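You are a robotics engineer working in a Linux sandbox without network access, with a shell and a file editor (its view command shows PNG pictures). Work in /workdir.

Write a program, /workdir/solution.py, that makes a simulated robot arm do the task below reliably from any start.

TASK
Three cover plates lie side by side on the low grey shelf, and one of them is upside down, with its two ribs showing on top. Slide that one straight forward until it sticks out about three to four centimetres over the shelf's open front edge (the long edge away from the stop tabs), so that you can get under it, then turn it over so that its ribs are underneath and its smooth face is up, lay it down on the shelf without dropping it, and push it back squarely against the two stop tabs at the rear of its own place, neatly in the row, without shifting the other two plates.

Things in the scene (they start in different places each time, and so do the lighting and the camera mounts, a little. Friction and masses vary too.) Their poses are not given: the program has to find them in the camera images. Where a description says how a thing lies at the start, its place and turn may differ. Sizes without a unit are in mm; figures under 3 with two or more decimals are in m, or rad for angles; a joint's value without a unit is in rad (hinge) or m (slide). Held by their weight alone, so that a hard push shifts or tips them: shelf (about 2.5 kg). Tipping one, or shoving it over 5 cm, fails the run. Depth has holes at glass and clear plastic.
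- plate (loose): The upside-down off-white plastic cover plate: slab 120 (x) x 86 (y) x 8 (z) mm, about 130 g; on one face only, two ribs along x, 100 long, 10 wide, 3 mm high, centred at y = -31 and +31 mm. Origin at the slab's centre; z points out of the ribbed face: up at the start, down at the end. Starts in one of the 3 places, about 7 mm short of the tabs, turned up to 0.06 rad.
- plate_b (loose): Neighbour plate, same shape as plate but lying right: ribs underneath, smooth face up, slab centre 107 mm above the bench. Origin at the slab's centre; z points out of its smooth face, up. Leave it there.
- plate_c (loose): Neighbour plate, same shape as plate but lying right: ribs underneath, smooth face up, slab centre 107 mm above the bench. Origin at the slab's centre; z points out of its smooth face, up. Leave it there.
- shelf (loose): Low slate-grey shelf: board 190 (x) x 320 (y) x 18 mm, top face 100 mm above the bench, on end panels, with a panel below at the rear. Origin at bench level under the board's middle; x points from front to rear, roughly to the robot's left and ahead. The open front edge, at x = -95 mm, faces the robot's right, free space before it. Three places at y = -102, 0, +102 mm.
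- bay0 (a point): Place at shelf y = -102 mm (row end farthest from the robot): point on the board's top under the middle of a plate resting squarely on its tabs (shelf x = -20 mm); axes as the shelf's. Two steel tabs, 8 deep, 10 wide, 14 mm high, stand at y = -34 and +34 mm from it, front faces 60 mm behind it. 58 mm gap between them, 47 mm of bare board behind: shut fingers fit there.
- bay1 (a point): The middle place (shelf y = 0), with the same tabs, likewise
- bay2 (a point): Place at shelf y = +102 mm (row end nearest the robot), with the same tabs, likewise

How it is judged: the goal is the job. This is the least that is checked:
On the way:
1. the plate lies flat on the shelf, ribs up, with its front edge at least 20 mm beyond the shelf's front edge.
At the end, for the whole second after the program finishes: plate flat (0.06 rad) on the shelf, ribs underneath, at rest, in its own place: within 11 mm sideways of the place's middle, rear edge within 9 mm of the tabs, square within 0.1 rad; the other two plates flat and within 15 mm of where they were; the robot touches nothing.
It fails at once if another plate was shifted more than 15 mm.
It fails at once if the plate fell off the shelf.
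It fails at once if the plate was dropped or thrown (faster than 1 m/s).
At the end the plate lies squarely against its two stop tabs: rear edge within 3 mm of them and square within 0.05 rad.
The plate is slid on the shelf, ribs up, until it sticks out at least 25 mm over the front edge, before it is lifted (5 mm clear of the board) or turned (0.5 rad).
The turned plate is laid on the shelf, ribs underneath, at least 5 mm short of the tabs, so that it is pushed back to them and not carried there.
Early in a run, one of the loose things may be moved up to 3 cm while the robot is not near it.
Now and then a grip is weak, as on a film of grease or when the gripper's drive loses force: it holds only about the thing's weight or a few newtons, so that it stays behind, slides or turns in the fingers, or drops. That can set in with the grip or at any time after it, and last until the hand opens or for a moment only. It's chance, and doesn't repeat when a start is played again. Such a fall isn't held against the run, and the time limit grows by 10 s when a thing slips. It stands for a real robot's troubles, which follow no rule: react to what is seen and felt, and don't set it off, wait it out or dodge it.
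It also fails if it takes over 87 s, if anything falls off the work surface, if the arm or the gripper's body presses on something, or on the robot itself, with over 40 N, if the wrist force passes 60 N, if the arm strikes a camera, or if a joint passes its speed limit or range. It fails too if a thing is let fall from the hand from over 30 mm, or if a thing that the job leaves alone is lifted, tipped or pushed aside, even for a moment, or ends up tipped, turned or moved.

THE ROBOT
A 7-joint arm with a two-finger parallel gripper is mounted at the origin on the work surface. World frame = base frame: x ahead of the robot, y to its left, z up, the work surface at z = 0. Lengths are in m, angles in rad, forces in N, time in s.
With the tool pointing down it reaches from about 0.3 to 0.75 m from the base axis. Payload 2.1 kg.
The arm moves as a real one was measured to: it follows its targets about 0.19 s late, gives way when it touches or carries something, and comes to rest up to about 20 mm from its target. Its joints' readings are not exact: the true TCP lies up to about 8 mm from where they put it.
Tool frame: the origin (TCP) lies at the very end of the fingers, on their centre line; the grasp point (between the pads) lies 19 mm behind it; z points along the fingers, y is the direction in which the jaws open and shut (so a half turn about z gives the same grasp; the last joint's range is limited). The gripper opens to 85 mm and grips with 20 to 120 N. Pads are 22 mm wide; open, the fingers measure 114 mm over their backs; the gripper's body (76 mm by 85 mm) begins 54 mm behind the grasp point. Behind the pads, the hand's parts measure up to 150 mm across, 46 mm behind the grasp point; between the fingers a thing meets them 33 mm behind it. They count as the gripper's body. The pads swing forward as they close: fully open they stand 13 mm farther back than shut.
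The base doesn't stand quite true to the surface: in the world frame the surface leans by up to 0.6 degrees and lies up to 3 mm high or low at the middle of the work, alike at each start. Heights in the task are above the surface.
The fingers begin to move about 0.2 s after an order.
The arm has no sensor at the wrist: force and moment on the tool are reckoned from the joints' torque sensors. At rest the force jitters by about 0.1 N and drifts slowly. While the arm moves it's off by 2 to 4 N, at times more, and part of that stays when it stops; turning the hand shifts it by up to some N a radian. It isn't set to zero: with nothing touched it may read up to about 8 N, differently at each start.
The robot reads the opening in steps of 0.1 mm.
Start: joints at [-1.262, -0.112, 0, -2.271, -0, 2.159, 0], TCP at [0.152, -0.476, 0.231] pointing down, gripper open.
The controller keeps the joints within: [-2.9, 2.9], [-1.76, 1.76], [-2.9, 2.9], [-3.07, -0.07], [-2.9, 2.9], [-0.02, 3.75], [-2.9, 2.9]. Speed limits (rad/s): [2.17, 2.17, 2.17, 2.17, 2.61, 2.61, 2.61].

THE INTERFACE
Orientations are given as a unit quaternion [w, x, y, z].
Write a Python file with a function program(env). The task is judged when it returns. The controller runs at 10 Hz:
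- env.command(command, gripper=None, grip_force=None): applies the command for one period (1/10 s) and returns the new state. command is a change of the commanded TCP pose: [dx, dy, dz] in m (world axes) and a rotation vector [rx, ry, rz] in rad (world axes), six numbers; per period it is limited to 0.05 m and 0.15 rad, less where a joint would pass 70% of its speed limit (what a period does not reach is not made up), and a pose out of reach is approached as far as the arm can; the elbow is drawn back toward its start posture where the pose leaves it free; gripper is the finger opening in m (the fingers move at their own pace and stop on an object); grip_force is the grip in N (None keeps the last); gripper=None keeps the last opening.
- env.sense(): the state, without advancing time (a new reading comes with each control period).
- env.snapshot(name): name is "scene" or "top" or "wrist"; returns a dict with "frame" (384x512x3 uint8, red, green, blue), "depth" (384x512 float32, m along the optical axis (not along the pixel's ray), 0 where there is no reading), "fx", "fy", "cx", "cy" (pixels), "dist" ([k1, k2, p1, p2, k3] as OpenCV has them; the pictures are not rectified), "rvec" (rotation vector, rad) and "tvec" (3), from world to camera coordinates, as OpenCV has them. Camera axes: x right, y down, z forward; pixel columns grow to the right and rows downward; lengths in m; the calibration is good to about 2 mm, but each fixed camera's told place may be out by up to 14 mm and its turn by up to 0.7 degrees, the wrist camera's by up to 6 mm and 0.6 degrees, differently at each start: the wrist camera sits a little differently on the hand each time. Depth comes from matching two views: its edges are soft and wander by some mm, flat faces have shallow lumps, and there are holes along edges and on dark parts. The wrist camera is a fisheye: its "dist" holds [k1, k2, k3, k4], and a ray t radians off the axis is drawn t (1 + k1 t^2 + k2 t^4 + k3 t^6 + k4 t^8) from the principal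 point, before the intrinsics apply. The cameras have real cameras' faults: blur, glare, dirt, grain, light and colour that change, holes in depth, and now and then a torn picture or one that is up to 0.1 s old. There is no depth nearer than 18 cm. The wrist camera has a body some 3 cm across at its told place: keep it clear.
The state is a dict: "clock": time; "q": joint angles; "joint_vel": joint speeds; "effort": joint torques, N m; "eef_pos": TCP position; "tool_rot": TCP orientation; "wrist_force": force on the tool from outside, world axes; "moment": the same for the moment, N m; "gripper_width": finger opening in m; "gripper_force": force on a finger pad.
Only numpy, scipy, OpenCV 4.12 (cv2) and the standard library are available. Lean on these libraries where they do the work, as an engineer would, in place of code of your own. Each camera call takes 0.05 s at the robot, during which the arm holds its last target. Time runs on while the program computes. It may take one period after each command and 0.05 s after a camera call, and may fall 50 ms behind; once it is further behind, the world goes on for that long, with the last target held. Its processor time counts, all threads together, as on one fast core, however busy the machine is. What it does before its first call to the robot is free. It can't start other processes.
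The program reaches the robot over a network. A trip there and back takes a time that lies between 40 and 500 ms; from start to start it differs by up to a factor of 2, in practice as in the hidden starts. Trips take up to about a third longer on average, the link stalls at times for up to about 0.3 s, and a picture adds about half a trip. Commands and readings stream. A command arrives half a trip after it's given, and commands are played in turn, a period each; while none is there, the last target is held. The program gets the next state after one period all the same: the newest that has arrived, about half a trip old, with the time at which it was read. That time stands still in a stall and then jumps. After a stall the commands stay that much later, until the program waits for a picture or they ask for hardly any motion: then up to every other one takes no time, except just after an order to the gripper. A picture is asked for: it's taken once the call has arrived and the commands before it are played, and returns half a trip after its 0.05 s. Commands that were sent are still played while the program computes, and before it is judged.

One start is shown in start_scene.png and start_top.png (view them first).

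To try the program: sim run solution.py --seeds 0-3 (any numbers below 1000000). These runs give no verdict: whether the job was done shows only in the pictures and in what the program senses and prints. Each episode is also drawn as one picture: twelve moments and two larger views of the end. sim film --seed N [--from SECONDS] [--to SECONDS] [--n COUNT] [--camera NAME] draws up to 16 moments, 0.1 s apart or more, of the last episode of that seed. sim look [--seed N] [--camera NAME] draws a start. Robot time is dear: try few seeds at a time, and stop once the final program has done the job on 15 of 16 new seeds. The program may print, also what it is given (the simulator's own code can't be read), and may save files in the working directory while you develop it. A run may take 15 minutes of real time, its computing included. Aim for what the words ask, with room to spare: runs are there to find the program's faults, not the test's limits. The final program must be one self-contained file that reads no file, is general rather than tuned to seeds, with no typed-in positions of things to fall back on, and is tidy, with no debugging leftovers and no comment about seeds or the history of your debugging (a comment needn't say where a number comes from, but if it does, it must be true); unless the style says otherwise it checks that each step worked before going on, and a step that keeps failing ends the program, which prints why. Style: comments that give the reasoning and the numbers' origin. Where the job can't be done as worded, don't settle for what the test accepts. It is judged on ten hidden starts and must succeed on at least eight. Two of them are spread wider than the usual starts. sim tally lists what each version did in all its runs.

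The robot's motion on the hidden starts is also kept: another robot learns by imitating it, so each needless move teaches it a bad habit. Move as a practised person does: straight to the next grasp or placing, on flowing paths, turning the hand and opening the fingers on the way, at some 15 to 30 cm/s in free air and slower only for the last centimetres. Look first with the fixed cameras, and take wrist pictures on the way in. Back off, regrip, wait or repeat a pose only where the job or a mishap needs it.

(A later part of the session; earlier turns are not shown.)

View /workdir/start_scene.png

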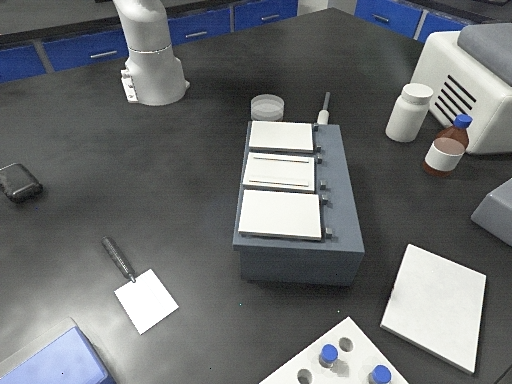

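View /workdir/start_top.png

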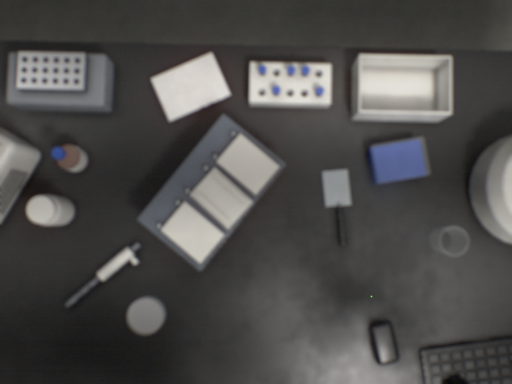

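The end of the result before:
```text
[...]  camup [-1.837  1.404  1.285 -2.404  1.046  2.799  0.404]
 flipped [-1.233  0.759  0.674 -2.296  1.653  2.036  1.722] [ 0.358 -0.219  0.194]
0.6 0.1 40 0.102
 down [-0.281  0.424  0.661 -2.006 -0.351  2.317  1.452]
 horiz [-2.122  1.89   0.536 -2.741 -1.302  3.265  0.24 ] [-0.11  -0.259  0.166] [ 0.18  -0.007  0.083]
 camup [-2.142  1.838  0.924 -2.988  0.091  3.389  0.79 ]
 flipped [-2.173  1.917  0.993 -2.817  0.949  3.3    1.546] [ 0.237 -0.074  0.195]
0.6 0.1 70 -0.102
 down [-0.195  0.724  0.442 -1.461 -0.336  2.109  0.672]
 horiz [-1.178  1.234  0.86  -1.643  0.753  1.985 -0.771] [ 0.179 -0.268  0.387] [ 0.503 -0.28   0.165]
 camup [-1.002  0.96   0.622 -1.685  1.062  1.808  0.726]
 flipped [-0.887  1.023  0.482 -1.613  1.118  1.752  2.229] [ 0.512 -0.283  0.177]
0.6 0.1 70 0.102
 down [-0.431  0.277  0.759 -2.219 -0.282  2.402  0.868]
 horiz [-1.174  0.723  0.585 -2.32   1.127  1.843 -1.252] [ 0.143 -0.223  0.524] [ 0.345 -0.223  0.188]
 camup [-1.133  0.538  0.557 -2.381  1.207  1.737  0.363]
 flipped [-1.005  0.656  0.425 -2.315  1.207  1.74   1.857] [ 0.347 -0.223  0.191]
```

```bash
cd /workdir/dev; cat > c.py <<'E'
import pickle,glob,numpy as np,cv2
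o=[]
for f in sorted(glob.glob('../data/g_*')):
    d=pickle.load(open(f,'rb'))
    o.append(cv2.resize(d['scene']['frame'][90:310,160:420,::-1],None,fx=2.6,fy=2.6,interpolation=cv2.INTER_CUBIC))
cv2.imwrite('../m.png',np.vstack([np.hstack(o[:3]),np.hstack(o[3:])]))
o=[]
for f in sorted(glob.glob('../data/g_*')):
    d=pickle.load(open(f,'rb'))
    o.append(cv2.resize((255*(d['wrist']['frame'][220:,120:400,::-1]/255.)**.6).astype(np.uint8),None,fx=2.4,fy=2.4,interpolation=cv2.INTER_CUBIC))
cv2.imwrite('../m2.png',np.vstack([np.hstack(o[:3]),np.hstack(o[3:])]))
E
python3 c.py
```

View /workdir/m.png

View /workdir/m2.png

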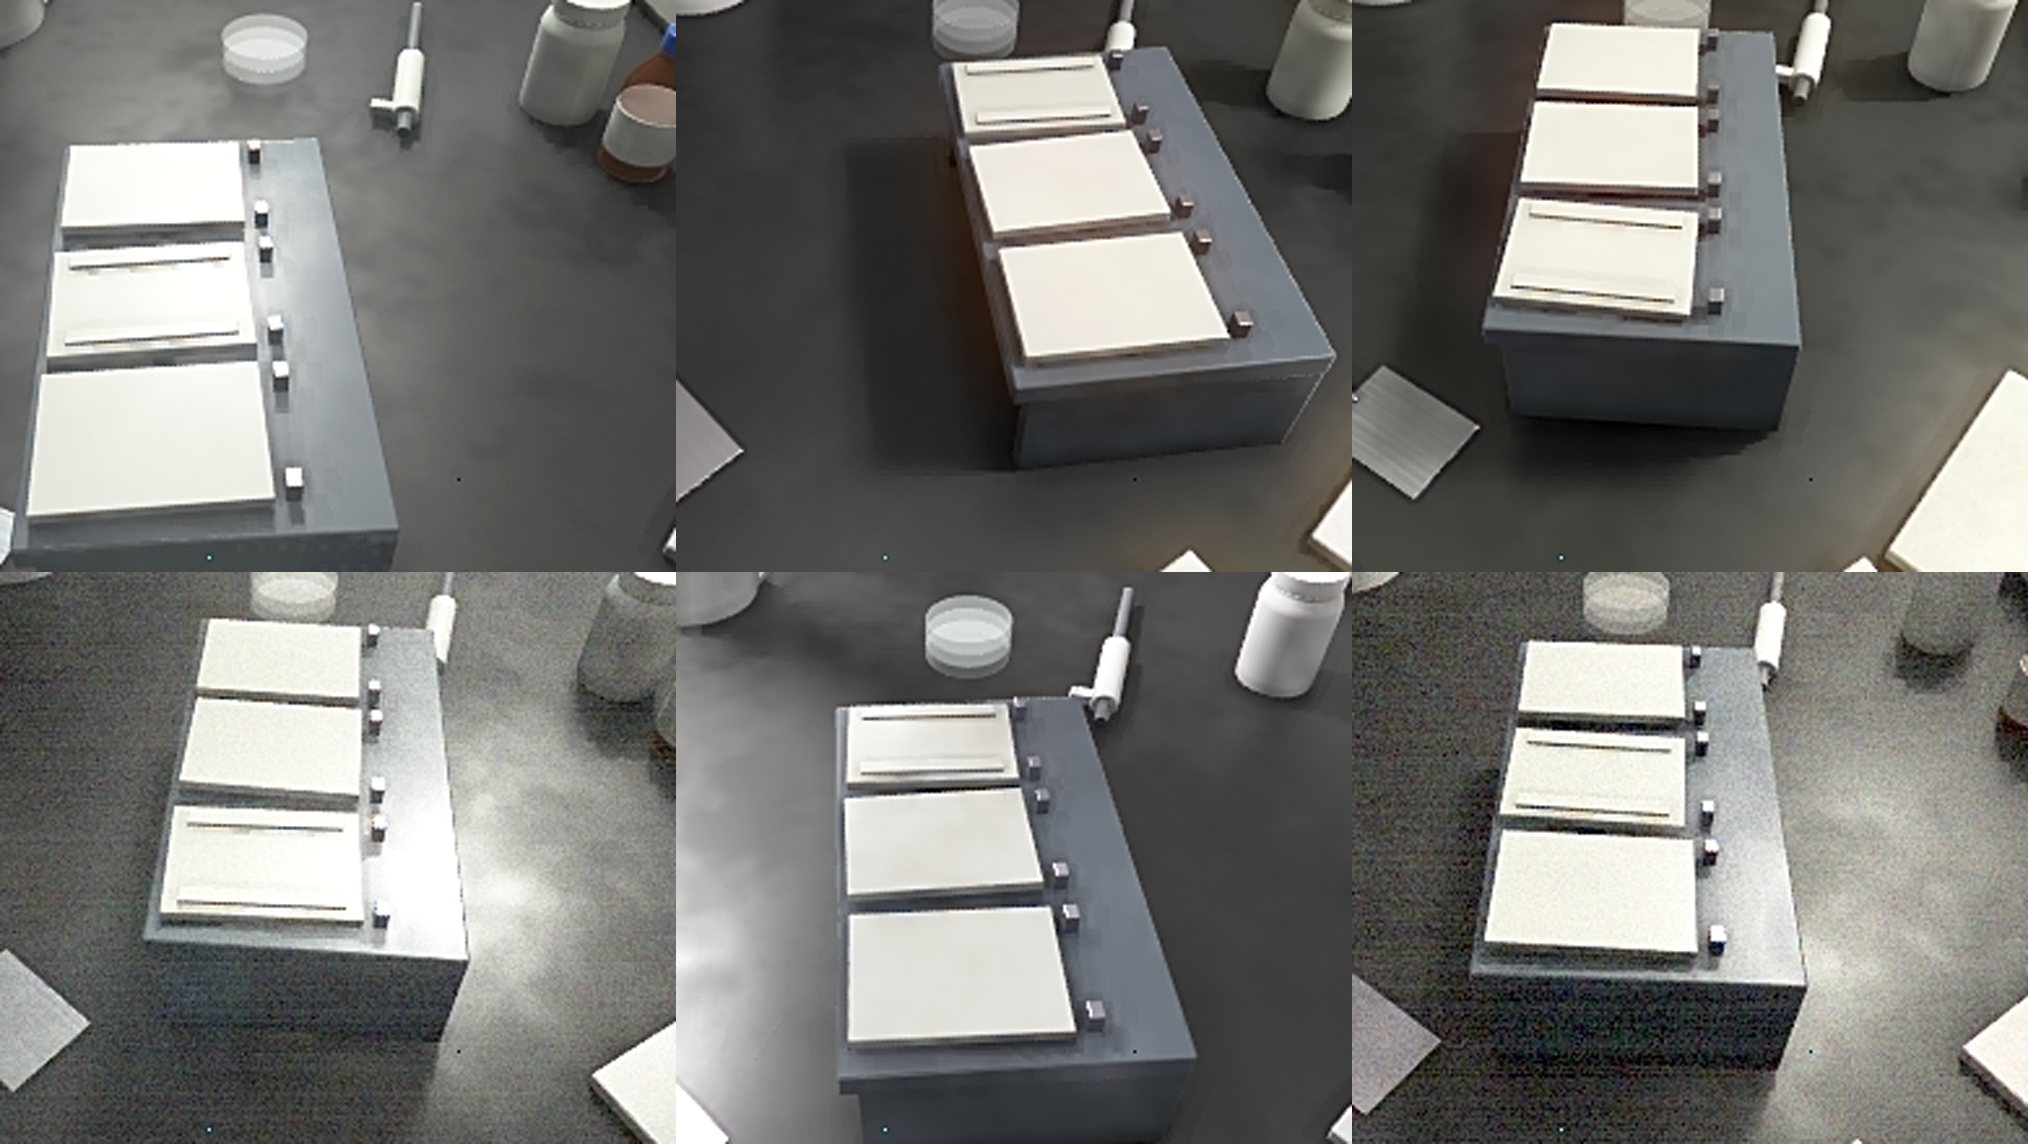

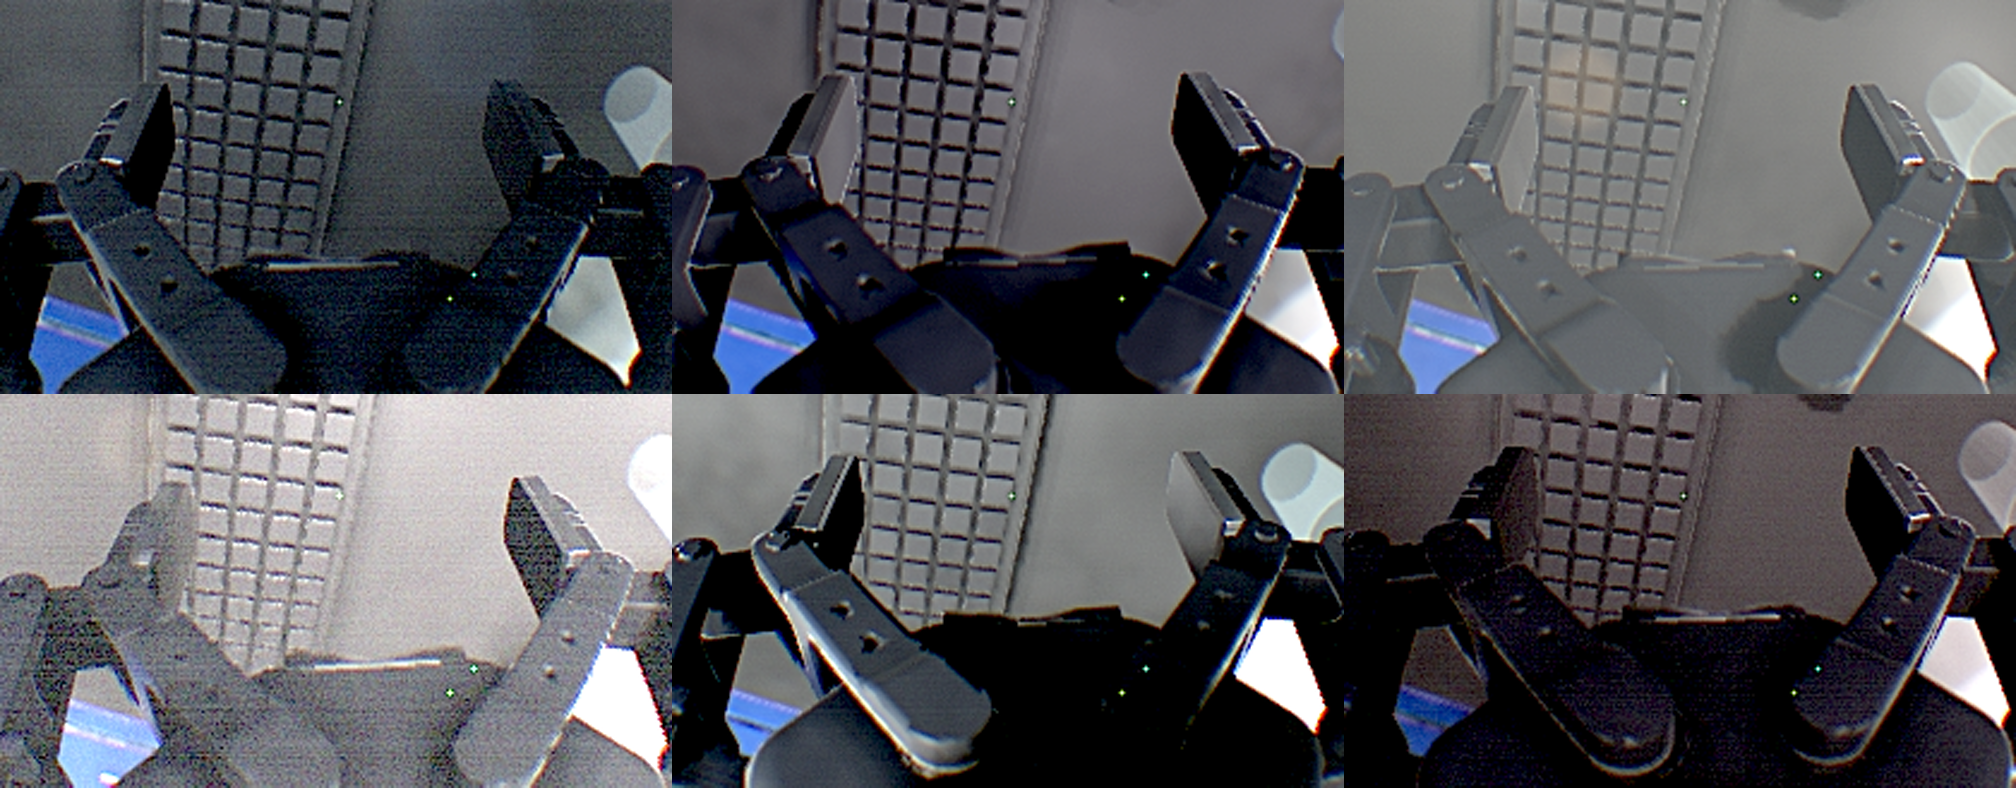

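```bash
cd /workdir/dev; cat > vis.py <<'E'
import cv2
import numpy as np
from scipy.spatial.transform import Rotation

# ---------------------------------------------------------------- geometry
# Sizes from the task text, in m, in the shelf's frame (x front to rear).
BOARD_Z = 0.100
BOARD_HALF = np.array([0.095, 0.160])
PLATE_HALF = np.array([0.060, 0.043])
SLAB, RIB = 0.008, 0.003
BAY_X, BAY_Y = -0.020, (-0.102, 0.0, 0.102)
TAB_X = BAY_X + PLATE_HALF[0]
TOP_RIBS_UP = BOARD_Z + SLAB            # height of the slab's upper face
TOP_RIBS_DOWN = BOARD_Z + RIB + SLAB


def pose(position=(0, 0, 0), rotvec=(0, 0, 0)):
    T = np.eye(4)
    T[:3, :3] = cv2.Rodrigues(np.array(rotvec, float))[0]
    T[:3, 3] = position
    return T


def flat(x, y, z, yaw):
    return pose((x, y, z), (0, 0, yaw))


def apply(T, points):
    return np.asarray(points) @ T[:3, :3].T + T[:3, 3]


def yaw_of(T):
    return np.arctan2(T[1, 0], T[0, 0])


def rotvec_of(R):
    return Rotation.from_matrix(R[:3, :3]).as_rotvec()


inv = np.linalg.inv


class Picture:
    """One snapshot with its camera model; `view` maps world to camera."""

    def __init__(self, shot, fisheye=False):
        self.fisheye = fisheye
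        self.K = np.array([[shot["fx"], 0, shot["cx"]], [0, shot["fy"], shot["cy"]], [0, 0, 1.0]])
        self.dist = np.array(shot["dist"], float)
        self.view = pose(np.ravel(shot["tvec"]), np.ravel(shot["rvec"]))
        self.depth = shot["depth"]
        grey = cv2.cvtColor(shot["frame"], cv2.COLOR_RGB2GRAY).astype(np.float32)
        self.grey = cv2.GaussianBlur(grey, (0, 0), 0.7)

    def pixels(self, points):
        p = apply(self.view, points)
        xy = p[..., :2] / np.maximum(p[..., 2:], 1e-3)
        r = np.linalg.norm(xy, axis=-1, keepdims=True) + 1e-9
        k = self.dist
        if self.fisheye:
            t = np.arctan(r)
            scale = t * np.polyval([k[3], k[2], k[1], k[0], 1], t * t) / r
        else:
            scale = np.polyval([k[4], k[1], k[0], 1], r * r)
        return xy * scale * self.K.diagonal()[:2] + self.K[:2, 2]

    def sample(self, pixels):
        pixels = pixels.astype(np.float32)
        return cv2.remap(self.grey, pixels, None, cv2.INTER_LINEAR, borderMode=cv2.BORDER_REPLICATE)

    def cloud(self, step=3):
        v, u = np.nonzero(self.depth[::step, ::step] > 0)
        uv = np.stack([u, v], -1)[:, None] * float(step)
        undistort = cv2.fisheye.undistortPoints if self.fisheye else cv2.undistortPoints
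        xy = undistort(uv, self.K, self.dist[:4] if self.fisheye else self.dist)[:, 0]
        rays = np.c_[xy, np.ones(len(xy))]
        return apply(inv(self.view), rays * self.depth[v * step, u * step, None])

    def plan(self, frame, half, cell):
        """The picture resampled onto the xy plane of `frame` (rows x, columns y)."""
        x, y = (np.arange(-round(h / cell), round(h / cell) + 1) * cell for h in half)
        grid = np.stack(np.broadcast_arrays(x[:, None], y[None, :], 0.0), -1)
        return self.sample(self.pixels(apply(frame, grid)))


def find_board(pic):
    """Rough shelf pose from depth: the board-sized flat top at the board's height."""
    cell = 0.005
    points = pic.cloud(2)
    points = points[(np.abs(points[:, 2] - 0.105) < 0.03) & (np.abs(points[:, :2]).max(1) < 1.0)]
    index = ((points[:, :2] + 1.0) / cell).astype(int)
    grid = np.zeros((401, 401), np.uint8)
    grid[index[:, 0], index[:, 1]] = 1
    grid = cv2.morphologyEx(grid, cv2.MORPH_CLOSE, np.ones((3, 3)))
    grid = cv2.morphologyEx(grid, cv2.MORPH_OPEN, cv2.getStructuringElement(cv2.MORPH_ELLIPSE, (7, 7)))
    count, labels = cv2.connectedComponents(grid)
    label = labels[index[:, 0], index[:, 1]]
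    best, best_error = None, 0.06
    for i in range(1, count):
        part = points[label == i]
        if len(part) < 300:
            continue
        centre, size, angle = cv2.minAreaRect(part[:, :2].astype(np.float32))
        error = np.abs(np.sort(size) - 2 * BOARD_HALF).sum()
        if error < best_error:
            yaw = np.radians(angle) + (np.pi / 2 if size[0] > size[1] else 0)
            if np.cos(yaw - np.pi / 4) < 0:     # x points to the robot's left and ahead
                yaw -= np.pi
            best, best_error = flat(*centre, np.median(part[:, 2]) - 0.107, yaw), error
    return best


def level(pic, shelf):
    """Correct the shelf's height and tilt with the depth of its top."""
    p = apply(inv(shelf), pic.cloud())
    on_plate = (np.abs(p[:, 0] - BAY_X) < 0.04) & (np.abs(np.abs(np.abs(p[:, 1]) - 0.051) - 0.051) < 0.03)
    on_board = (np.abs(p[:, 0] - 0.072) < 0.01) & (np.abs(p[:, 1]) < 0.14)
    height = p[:, 2] - np.where(on_plate, TOP_RIBS_DOWN - 0.0007, BOARD_Z)
    use = (on_plate | on_board) & (np.abs(height) < 0.03)
    if use.sum() < 50:
        return shelf
    A, height = np.c_[p[use, :2], np.ones(use.sum())], height[use]
    fit = np.array([0, 0, np.median(height)])
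    for _ in range(3):
        w = 1 / np.hypot(1, (A @ fit - height) / 0.002)
        fit = np.linalg.lstsq(A * w[:, None], height * w, rcond=None)[0]
    return shelf @ pose((0, 0, BOARD_Z + fit[2]), (fit[1], -fit[0], 0)) @ pose((0, 0, -BOARD_Z))


def outline(half, count=14):
    """Points along a rectangle's four sides, short of the corners, and their outward normals."""
    s = np.linspace(-0.88, 0.88, count)
    one, zero = np.ones(count), np.zeros(count)
    points = np.vstack([np.c_[one, s], np.c_[-one, s], np.c_[s, one], np.c_[s, -one]]) * half
    normals = np.vstack([np.c_[one, zero], np.c_[-one, zero], np.c_[zero, one], np.c_[zero, -one]])
    return np.c_[points, np.zeros(4 * count)], np.c_[normals, np.zeros(4 * count)]


PLATE_OUTLINE, BOARD_OUTLINE = outline(PLATE_HALF), outline(BOARD_HALF, 20)


def search(pic, frame, centres, reach, turns, cell=0.0015):
    """Best shift and turn of `frame` that puts bright plate outlines at `centres`."""
    half = np.abs(centres).max(0) + PLATE_HALF + reach + 0.025
    plan = pic.plan(frame, half, cell)
    mid = (np.array(plan.shape) - 1) // 2
    nx, ny = np.round(PLATE_HALF / cell).astype(int)
    rx, ry = np.round(np.array(reach) / cell).astype(int)
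    best = (-np.inf,)
    for turn in turns:
        M = cv2.getRotationMatrix2D((float(mid[1]), float(mid[0])), -np.degrees(turn), 1)
        turned = cv2.warpAffine(plan, M, plan.shape[::-1], borderMode=cv2.BORDER_REPLICATE)
        gx = cv2.blur(np.clip(cv2.Sobel(turned, -1, 0, 1, scale=1 / 8), -25, 25), (2 * ny - 3, 3))
        gy = cv2.blur(np.clip(cv2.Sobel(turned, -1, 1, 0, scale=1 / 8), -25, 25), (3, 2 * nx - 3))
        score = 0
        for i, j in mid + np.round(np.array(centres) / cell).astype(int):
            for g, di, dj in ((gx, -nx, 0), (-gx, nx, 0), (gy, 0, -ny), (-gy, 0, ny)):
                score = score + np.sqrt(np.maximum(g[i + di - rx:i + di + rx + 1, j + dj - ry:j + dj + ry + 1], 0))
        i, j = np.unravel_index(score.argmax(), score.shape)
        if score[i, j] > best[0]:
            best = (score[i, j], turn, (i - rx) * cell, (j - ry) * cell)
    return frame @ flat(0, 0, 0, best[1]) @ flat(best[2], best[3], 0, 0)


def edges(pic, frame, shape, reach, bright_inside):
    """Look across a projected outline for its edge: (pixels, image normals, weights)."""
    points, normals = shape
    along = np.cross(normals, (0, 0, 1))
    uv, out, side = pic.pixels(apply(frame, np.stack([points, points + 1e-3 * normals, points + 1e-3 * along])))
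    tangent = (side - uv) / np.linalg.norm(side - uv, axis=1, keepdims=True)
    normal = tangent[:, ::-1] * (1, -1)
    normal *= np.sign(((out - uv) * normal).sum(1))[:, None]
    steps = np.arange(-reach - 1, reach + 1.01, 0.25)
    profile = sum(pic.sample((uv + k * tangent)[:, None] + steps[None, :, None] * normal[:, None])
                  for k in (-2, -1, 0, 1, 2)) / 5
    drop = profile[:, :-6] - profile[:, 6:]
    drop = drop if bright_inside else np.abs(drop)
    k = drop.argmax(1)
    strength = drop.max(1)
    inside = (k > 0) & (k < drop.shape[1] - 1) & (uv > 6).all(1) & (uv < (505, 377)).all(1)
    weight = np.clip(strength / (30 if bright_inside else 12), 0, 1) * inside
    return uv + steps[3:-3][k, None] * normal, normal, weight


def fit(pic, model, sigma, reaches=(4, 3, 2, 2)):
    """Robust Gauss-Newton fit of outlines to edges.

    model(x) lists (frame, shape, bright_inside); x starts at 0 with prior spread `sigma`.
    A last unknown takes up the widening of white things by glare.
    Returns x and, per outline and side, the share of points that lie on an edge.
    """
    sigma = np.r_[sigma, 0.5]
    x = np.zeros(len(sigma))
    for reach in reaches:
        parts = model(x[:-1])
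        found = [edges(pic, frame, shape, reach, bright) for frame, shape, bright in parts]
        target, normal, weight = (np.concatenate(a) for a in zip(*found))
        bright = np.concatenate([np.full(len(shape[0]), float(b)) for _, shape, b in parts])

        def residual(x):
            uv = pic.pixels(np.vstack([apply(frame, shape[0]) for frame, shape, _ in model(x[:-1])]))
            return ((uv - target) * normal).sum(1) + bright * x[-1]

        r = residual(x)
        J = np.stack([(residual(x + 0.01 * d) - r) / 0.01 for d in np.diag(sigma)], 1)
        step = np.zeros(len(x))
        for _ in range(4):
            w = weight / (1 + ((r + J @ step) / (0.3 * reach)) ** 2)
            step = -np.linalg.solve(J.T @ (J * w[:, None]) + np.eye(len(x)), J.T @ (w * r) + x / sigma)
        x = x + step * sigma
    good = (np.abs(r + J @ step) < 1.2) & (weight > 0.4)
    sizes = np.cumsum([len(shape[0]) for _, shape, _ in parts])[:-1]
    return x[:-1], np.array([g.reshape(4, -1).mean(1) for g in np.split(good, sizes)])


def rib_contrast(pic, face):
    """How strongly lines show along x where the ribs would be, as a share of the face's brightness."""
    plan = pic.plan(face, (0.042, 0.0385), 0.0007)
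    profile = np.median(plan, axis=0)
    lines = cv2.morphologyEx(profile[None], cv2.MORPH_BLACKHAT, np.ones((1, 17)))[0]
    return (lines[:30].max() + lines[-30:].max()) / 2 / np.median(profile)


def survey(pic, shelf, reach):
    """Shelf pose and the three plates' upper faces (in the shelf's frame) from one picture."""
    shelf = level(pic, shelf)
    row = flat(BAY_X - 0.003, 0, TOP_RIBS_DOWN, 0)
    shelf = search(pic, shelf @ row, [(0, y) for y in BAY_Y], (reach, reach), np.arange(-3, 4) * 0.025, 0.002) @ inv(row)
    shelf = level(pic, shelf)
    faces = [search(pic, shelf @ row @ flat(0, y, 0, 0), [(0, 0)], (0.035, 0.014), np.arange(-3, 4) * 0.03) for y in BAY_Y]
    ribs = [rib_contrast(pic, f) for f in faces]
    odd = int(np.argmax(ribs))
    lower = flat(0, 0, -RIB, 0)
    faces[odd] = search(pic, faces[odd] @ lower, [(0, 0)], (0.005, 0.005), (-0.015, 0, 0.015))
    faces = [inv(shelf) @ f for f in faces]

    def model(x):
        S = shelf @ pose((0, 0, BOARD_Z)) @ pose(x[:3], x[3:6])
        level_with = S @ inv(flat(x[0], x[1], BOARD_Z, x[5]))
        return [(S, BOARD_OUTLINE, False)] + [
            (level_with @ f @ flat(d[0], d[1], 0, d[2]), PLATE_OUTLINE, True) for f, d in zip(faces, x[6:].reshape(3, 3))]

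    x, seen = fit(pic, model, [0.002, 0.002, 0.002, 0.004, 0.004, 0.01] + [0.004, 0.004, 0.03] * 3)
    frames = [part[0] for part in model(x)]
    shelf = frames[0] @ pose((0, 0, -BOARD_Z))
    return shelf, [inv(shelf) @ f for f in frames[1:]], ribs, seen, x
E
cat > dbg.py <<'E'
from vis import *
np.set_printoptions(precision=3,suppress=True,linewidth=200)
def draw(shot,pic,parts,z=3,crop=True):
    im=cv2.resize(np.ascontiguousarray(shot['frame'][...,::-1]),None,fx=z,fy=z,interpolation=cv2.INTER_CUBIC);al=[]
    for f,sh in parts:
        uv=(pic.pixels(apply(f,sh[0]))+.5)*z-.5;al.append(uv)
        for u in uv:
            if np.abs(u).max()<1e4: cv2.circle(im,tuple(int(round(a)) for a in u),1,(0,0,255),-1)
    if not crop: return im
    c=np.vstack(al);c=(c.min(0)+c.max(0))/2
    return cv2.getRectSubPix(im,(660,640),tuple(np.round(c)+.5))
def fmt(T): return '(%.1f %.1f %.1f | %.3f %.3f %.3f)'%(*(T[:3,3]*1000),*rotvec_of(T))
def tile(o,n=3):
    o=list(o)
    while len(o)%n:o.append(o[0]*0)
    return np.vstack([np.hstack(o[i:i+n]) for i in range(0,len(o),n)])
E
cat > d.py <<'E'
import pickle,glob,time
from dbg import *
o=[]
for f in sorted(glob.glob('../data/g_*')):
    d=pickle.load(open(f,'rb'));t=time.process_time()
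    S0=find_board(Picture(d['top']));t1=time.process_time()
    pic=Picture(d['scene'])
    S,faces,ribs,seen,x=survey(pic,S0,.045)
    print(round(t1-t,3),round(time.process_time()-t1,3),fmt(S0),fmt(S),np.array(ribs),x[:6]);print('  ',*[fmt(f) for f in faces]);print('  ',seen.ravel())
    o.append(draw(d['scene'],pic,[(S@pose((0,0,.1)),BOARD_OUTLINE)]+[(S@f,PLATE_OUTLINE) for f in faces]))
cv2.imwrite('../m.png',tile(o))
E
OMP_NUM_THREADS=1 python3 d.py
```

View /workdir/m.png

```text
0.013 0.055 (559.9 -84.1 -6.0 | 0.000 0.000 0.958) (572.8 -106.2 -6.3 | 0.006 0.000 0.988) [0.001 0.278 0.009] [ 0.003  0.004  0.001  0.001 -0.001  0.005]
   (-25.2 -103.8 111.0 | 0.000 -0.000 0.020) (-26.6 -2.5 108.0 | 0.000 -0.000 0.031) (-25.1 101.8 111.0 | 0.000 -0.000 -0.007)
   [1. 0. 1. 1. 1. 1. 1. 1. 1. 1. 1. 1. 1. 1. 1. 1.]
0.012 0.039 (589.4 58.4 7.1 | 0.000 0.000 1.101) (588.3 64.7 -5.1 | -0.007 -0.002 1.108) [0.002 0.001 0.207] [ 0.003  0.002  0.001  0.002 -0.001 -0.018]
   (-25.5 -103.4 111.0 | 0.000 -0.000 -0.002) (-27.3 -0.2 111.0 | 0.000 -0.000 0.023) (-26.0 102.7 108.0 | 0.000 -0.000 -0.042)
   [1.   0.8  0.95 1.   1.   1.   1.   1.   1.   1.   1.   1.   1.   1.   1.   1.  ]
0.01 0.039 (524.9 4.0 11.3 | 0.000 0.000 0.931) (505.6 10.0 -4.5 | 0.019 0.004 0.933) [0.268 0.013 0.032] [ 0.005  0.001  0.    -0.002  0.001  0.002]
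   (-27.8 -101.4 108.0 | -0.000 -0.000 -0.054) (-26.6 0.7 111.0 | -0.000 -0.000 0.004) (-27.0 100.8 111.0 | -0.000 -0.000 -0.025)
   [1.   0.2  0.95 1.   1.   1.   1.   1.   1.   1.   1.   1.   1.   1.   1.   1.  ]
0.009 0.039 (544.4 14.4 2.2 | 0.000 0.000 0.883) (527.9 8.2 10.1 | 0.021 0.007 0.901) [0.286 0.019 0.022] [ 0.003  0.002 -0.002 -0.007  0.    -0.007]
   (-26.6 -100.6 108.0 | -0.000 0.000 0.026) (-25.5 2.2 111.0 | 0.000 0.000 -0.033) (-25.2 99.8 111.0 | -0.000 0.000 -0.023)
   [1.  0.6 1.  1.  1.  1.  1.  1.  1.  1.  1.  1.  1.  1.  1.  1. ]
0.009 0.039 (574.2 -15.0 -15.7 | 0.000 0.000 1.044) (573.6 -21.2 7.9 | 0.004 0.009 1.070) [0.006 0.004 0.231] [ 0.005  0.002 -0.     0.001 -0.001  0.001]
   (-27.2 -102.5 111.0 | -0.000 -0.000 -0.019) (-27.9 1.3 111.0 | -0.000 -0.000 0.011) (-25.8 103.8 108.0 | -0.000 -0.000 -0.037)
   [1.   0.35 0.95 1.   1.   1.   1.   1.   1.   1.   1.   1.   1.   1.   1.   1.  ]
0.009 0.039 (550.5 -12.2 -2.4 | 0.000 0.000 0.900) (549.2 -19.0 1.7 | -0.001 0.013 0.924) [0.004 0.264 0.018] [ 0.003  0.004 -0.001  0.001 -0.001 -0.001]
   (-26.1 -103.6 111.0 | -0.000 -0.000 -0.021) (-28.1 -2.2 108.0 | -0.000 -0.000 -0.042) (-25.8 100.9 111.0 | 0.000 -0.000 -0.002)
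   [0.95 0.6  1.   1.   1.   1.   1.   1.   1.   1.   1.   1.   1.   1.   1.   1.  ]
```

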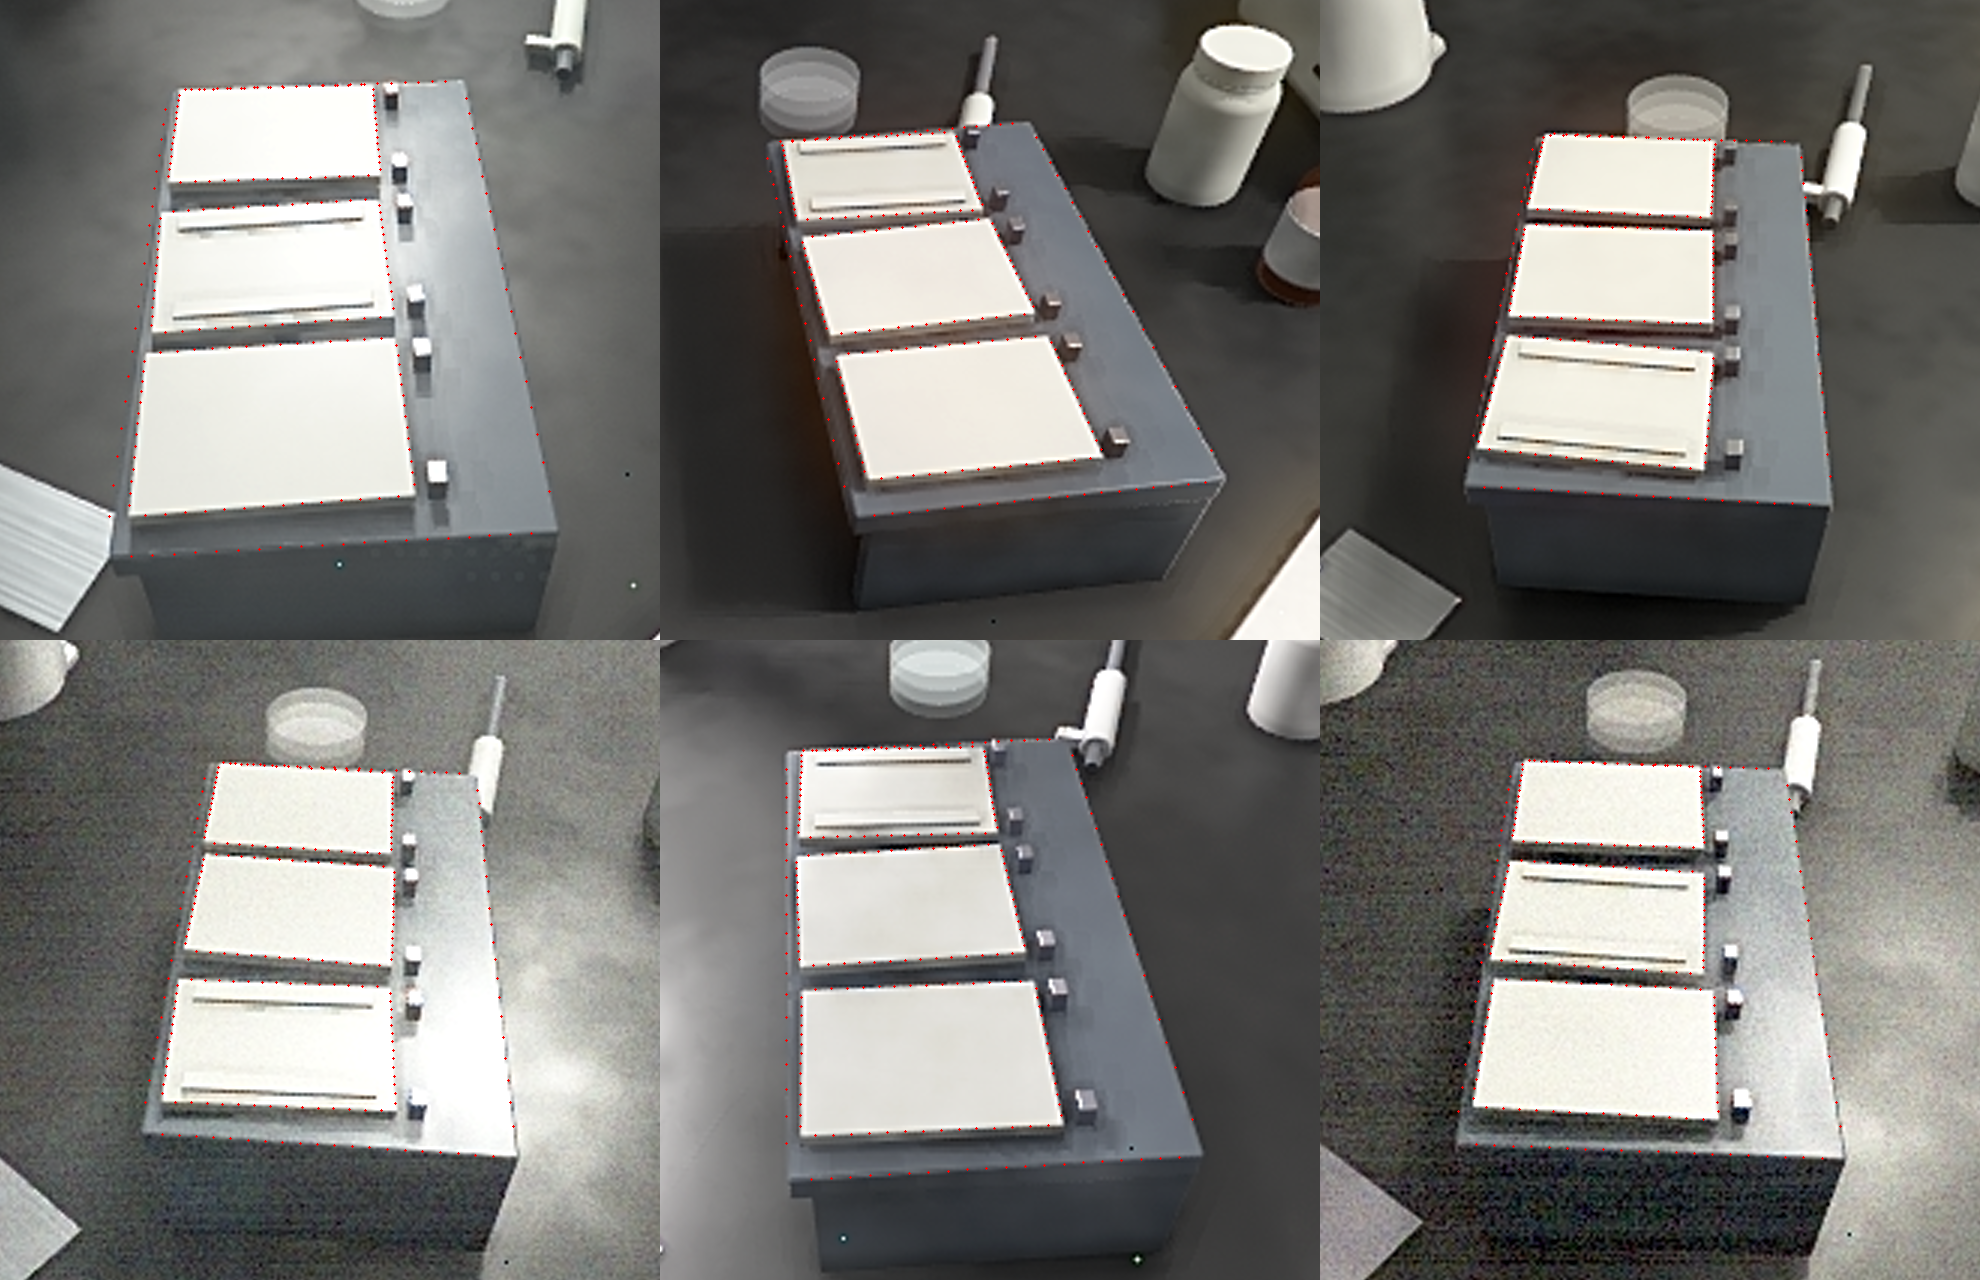

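```bash
cd /workdir/dev; sed -i 's/row = flat(BAY_X - 0.003/row = flat(BAY_X - 0.006/' vis.py; cat > ex1_tail.py <<'E'

import pickle,time
def tcp(s):
    T=np.eye(4);q=s['tool_rot'];T[:3,:3]=Rotation.from_quat([q[1],q[2],q[3],q[0]]).as_matrix();T[:3,3]=s['eef_pos'];return T
def tool(p,z,x):
    T=np.eye(4);z=np.array(z,float);x=np.array(x,float);T[:3,:3]=np.c_[x,np.cross(z,x),z];T[:3,3]=p;return T
def program(env):
    log=[];shots=[]
    st={'s':env.sense()};st['c']=tcp(st['s'])
    def step(T,g=None,tag=''):
        c=st['c'];st['s']=env.command(np.r_[T[:3,3]-c[:3,3],rotvec_of(T[:3,:3]@c[:3,:3].T)],g);st['c']=T
        log.append((tag,T,st['s']))
    def move(T,n,g=None,tag='',hold=0):
        c=st['c'].copy();rv=rotvec_of(T[:3,:3]@c[:3,:3].T)
        for i in range(1,n+1):
            s=.5-.5*np.cos(np.pi*i/n);M=pose((0,0,0),rv*s)@c;M[:3,3]=c[:3,3]+s*(T[:3,3]-c[:3,3]);step(M,g,tag)
        for i in range(hold): step(T,g,tag+'h')
    def snap(n):
        sh=env.snapshot(n);shots.append((n,sh,env.sense(),len(log)));return Picture(sh,n=='wrist')
    try:
        S=find_board(snap('top'));S,faces,ribs,seen,x=survey(snap('scene'),S,.045);b=int(np.argmax(ribs));y=BAY_Y[b]
        S=flat(S[0,3],S[1,3],0,yaw_of(S))
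        D=lambda x,z:S@tool((x,y,z),(0,0,-1),(0,-1,0))
        move(D(.03,.19),32,0,'go',12)
        S,faces,ribs,seen,x=survey(snap('wrist'),S,.04);print(S,faces,ribs,seen)
        S=flat(S[0,3],S[1,3],S[2,3],yaw_of(S))
        off=st['c'][:3,3]-st['s']['eef_pos'];print('off',off)
        S=pose(off)@S
        move(D(.058,.12),12,None,'down',10)
        f0=st['s']['wrist_force'][2]
        for i in range(45):
            step(pose((0,0,-.001))@st['c'],None,'touch')
            if st['s']['wrist_force'][2]-f0>7:break
        move(st['c'],1,None,'t',6)
        snap('wrist');zc=st['s']['eef_pos'][2]
        for i in range(25):
            step(pose((0,0,.001))@st['c'],None,'up')
            if st['s']['eef_pos'][2]>zc+.0008:break
        move(st['c'],1,None,'u',6)
        move(pose(S[:3,0]*-.058)@st['c'],18,None,'slide',8)
        snap('wrist');snap('scene')
        move(pose((0,0,.06))@st['c'],8,None,'lift')
        a=.4
        move(S@tool((-.18,y,.16),(np.cos(a),0,-np.sin(a)),(0,-1,0)),25,.045,'pitch',10)
        snap('wrist');snap('scene')
        move(S@tool((-.16,y,.11),(1,0,0),(0,-1,0)),12,.045,'pre',10)
        snap('wrist');snap('scene')
        move(S@tool((-.16,y,.16),(1,0,0),(0,-1,0)),8,.045,'l',0)
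        move(S@tool((-.16,y,.16),(1,0,0),(0,0,-1)),16,.045,'r1',8)
        snap('wrist')
        move(S@tool((-.16,y,.16),(1,0,0),(0,1,0)),16,.045,'r2',8)
        snap('wrist');snap('scene')
    finally:
        pickle.dump((log,shots),open('/workdir/data/e_%d.pkl'%int(time.time()*1000),'wb'))
E
cat vis.py ex1_tail.py > ex1.py; cd ..; sim run dev/ex1.py --seeds 1; ls data pics
```

```text
seed 1: ran (32.72 s)
  peaks (forces smoothed over 0.04 s; joint_speed as a share of its limit): {'wrist_N': 9.18, 'joint_speed': 0.56}
  printed:
    [[ 5.43568860e-01 -8.39364373e-01  5.86102350e-04  5.76926829e-01]
     [ 8.39250793e-01  5.43506539e-01  1.60856624e-02 -1.15402340e-01]
     [-1.38202824e-02 -8.25177830e-03  9.99870446e-01 -6.41436722e-04]
     [ 0.00000000e+00  0.00000000e+00  0.00000000e+00  1.00000000e+00]] [array([[ 9.99260086e-01, -3.84614099e-02,  1.91053844e-18,
            -2.96667329e-02],
           [ 3.84614099e-02,  9.99260086e-01, -1.37515297e-18,
            -1.03356179e-01],
           [-2.22340708e-18, -8.22450457e-19,  1.00000000e+00,
             1.08000000e-01],
           [ 0.00000000e+00,  0.00000000e+00,  0.00000000e+00,
             1.00000000e+00]]), array([[ 9.99350704e-01, -3.60301430e-02,  1.91053844e-18,
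            -2.82331384e-02],
           [ 3.60301430e-02,  9.99350704e-01, -1.37515297e-18,
            -1.81430799e-03],
           [-3.27618022e-18,  7.76993803e-19,  1.00000000e+00,
             1.11000000e-01],
           [ 0.00000000e+00,  0.00000000e+00,  0.00000000e+00,
             1.00000000e+00]]), array([[ 9.99987692e-01,  4.96153305e-03,  1.91053844e-18,
            -2.74334194e-02],
           [-4.96153305e-03,  9.99987692e-01, -1.37515297e-18,
             1.02319928e-01],
           [-5.08829794e-19,  1.80395634e-19,  1.00000000e+00,
             1.11000000e-01],
           [ 0.00000000e+00,  0.00000000e+00,  0.00000000e+00,
             1.00000000e+00]])] [np.float32(1269.1356), np.float32(0.32370025), np.float32(0.0055856793)] [[0.8        0.65       1.         0.1       ]
     [0.21428571 0.71428571 0.78571429 0.07142857]
     [0.85714286 1.         1.         0.85714286]
     [1.         1.         1.         1.        ]]
    off [0.00088377 0.0016053  0.00404704]
seed 1 drawn, picture: /workdir/pics/film_7_1.png
1 run
data:
e_1799218634384.pkl
g_1799218406609.pkl
g_1799218406619.pkl
g_1799218406745.pkl
g_1799218407291.pkl
g_1799218410499.pkl
g_1799218410542.pkl

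pics:
film_7_1.png
look_1.png
look_2.png
look_3.png
look_4.png
look_5.png
look_6.png
look_7.png
look_8.png
look_9.png
```

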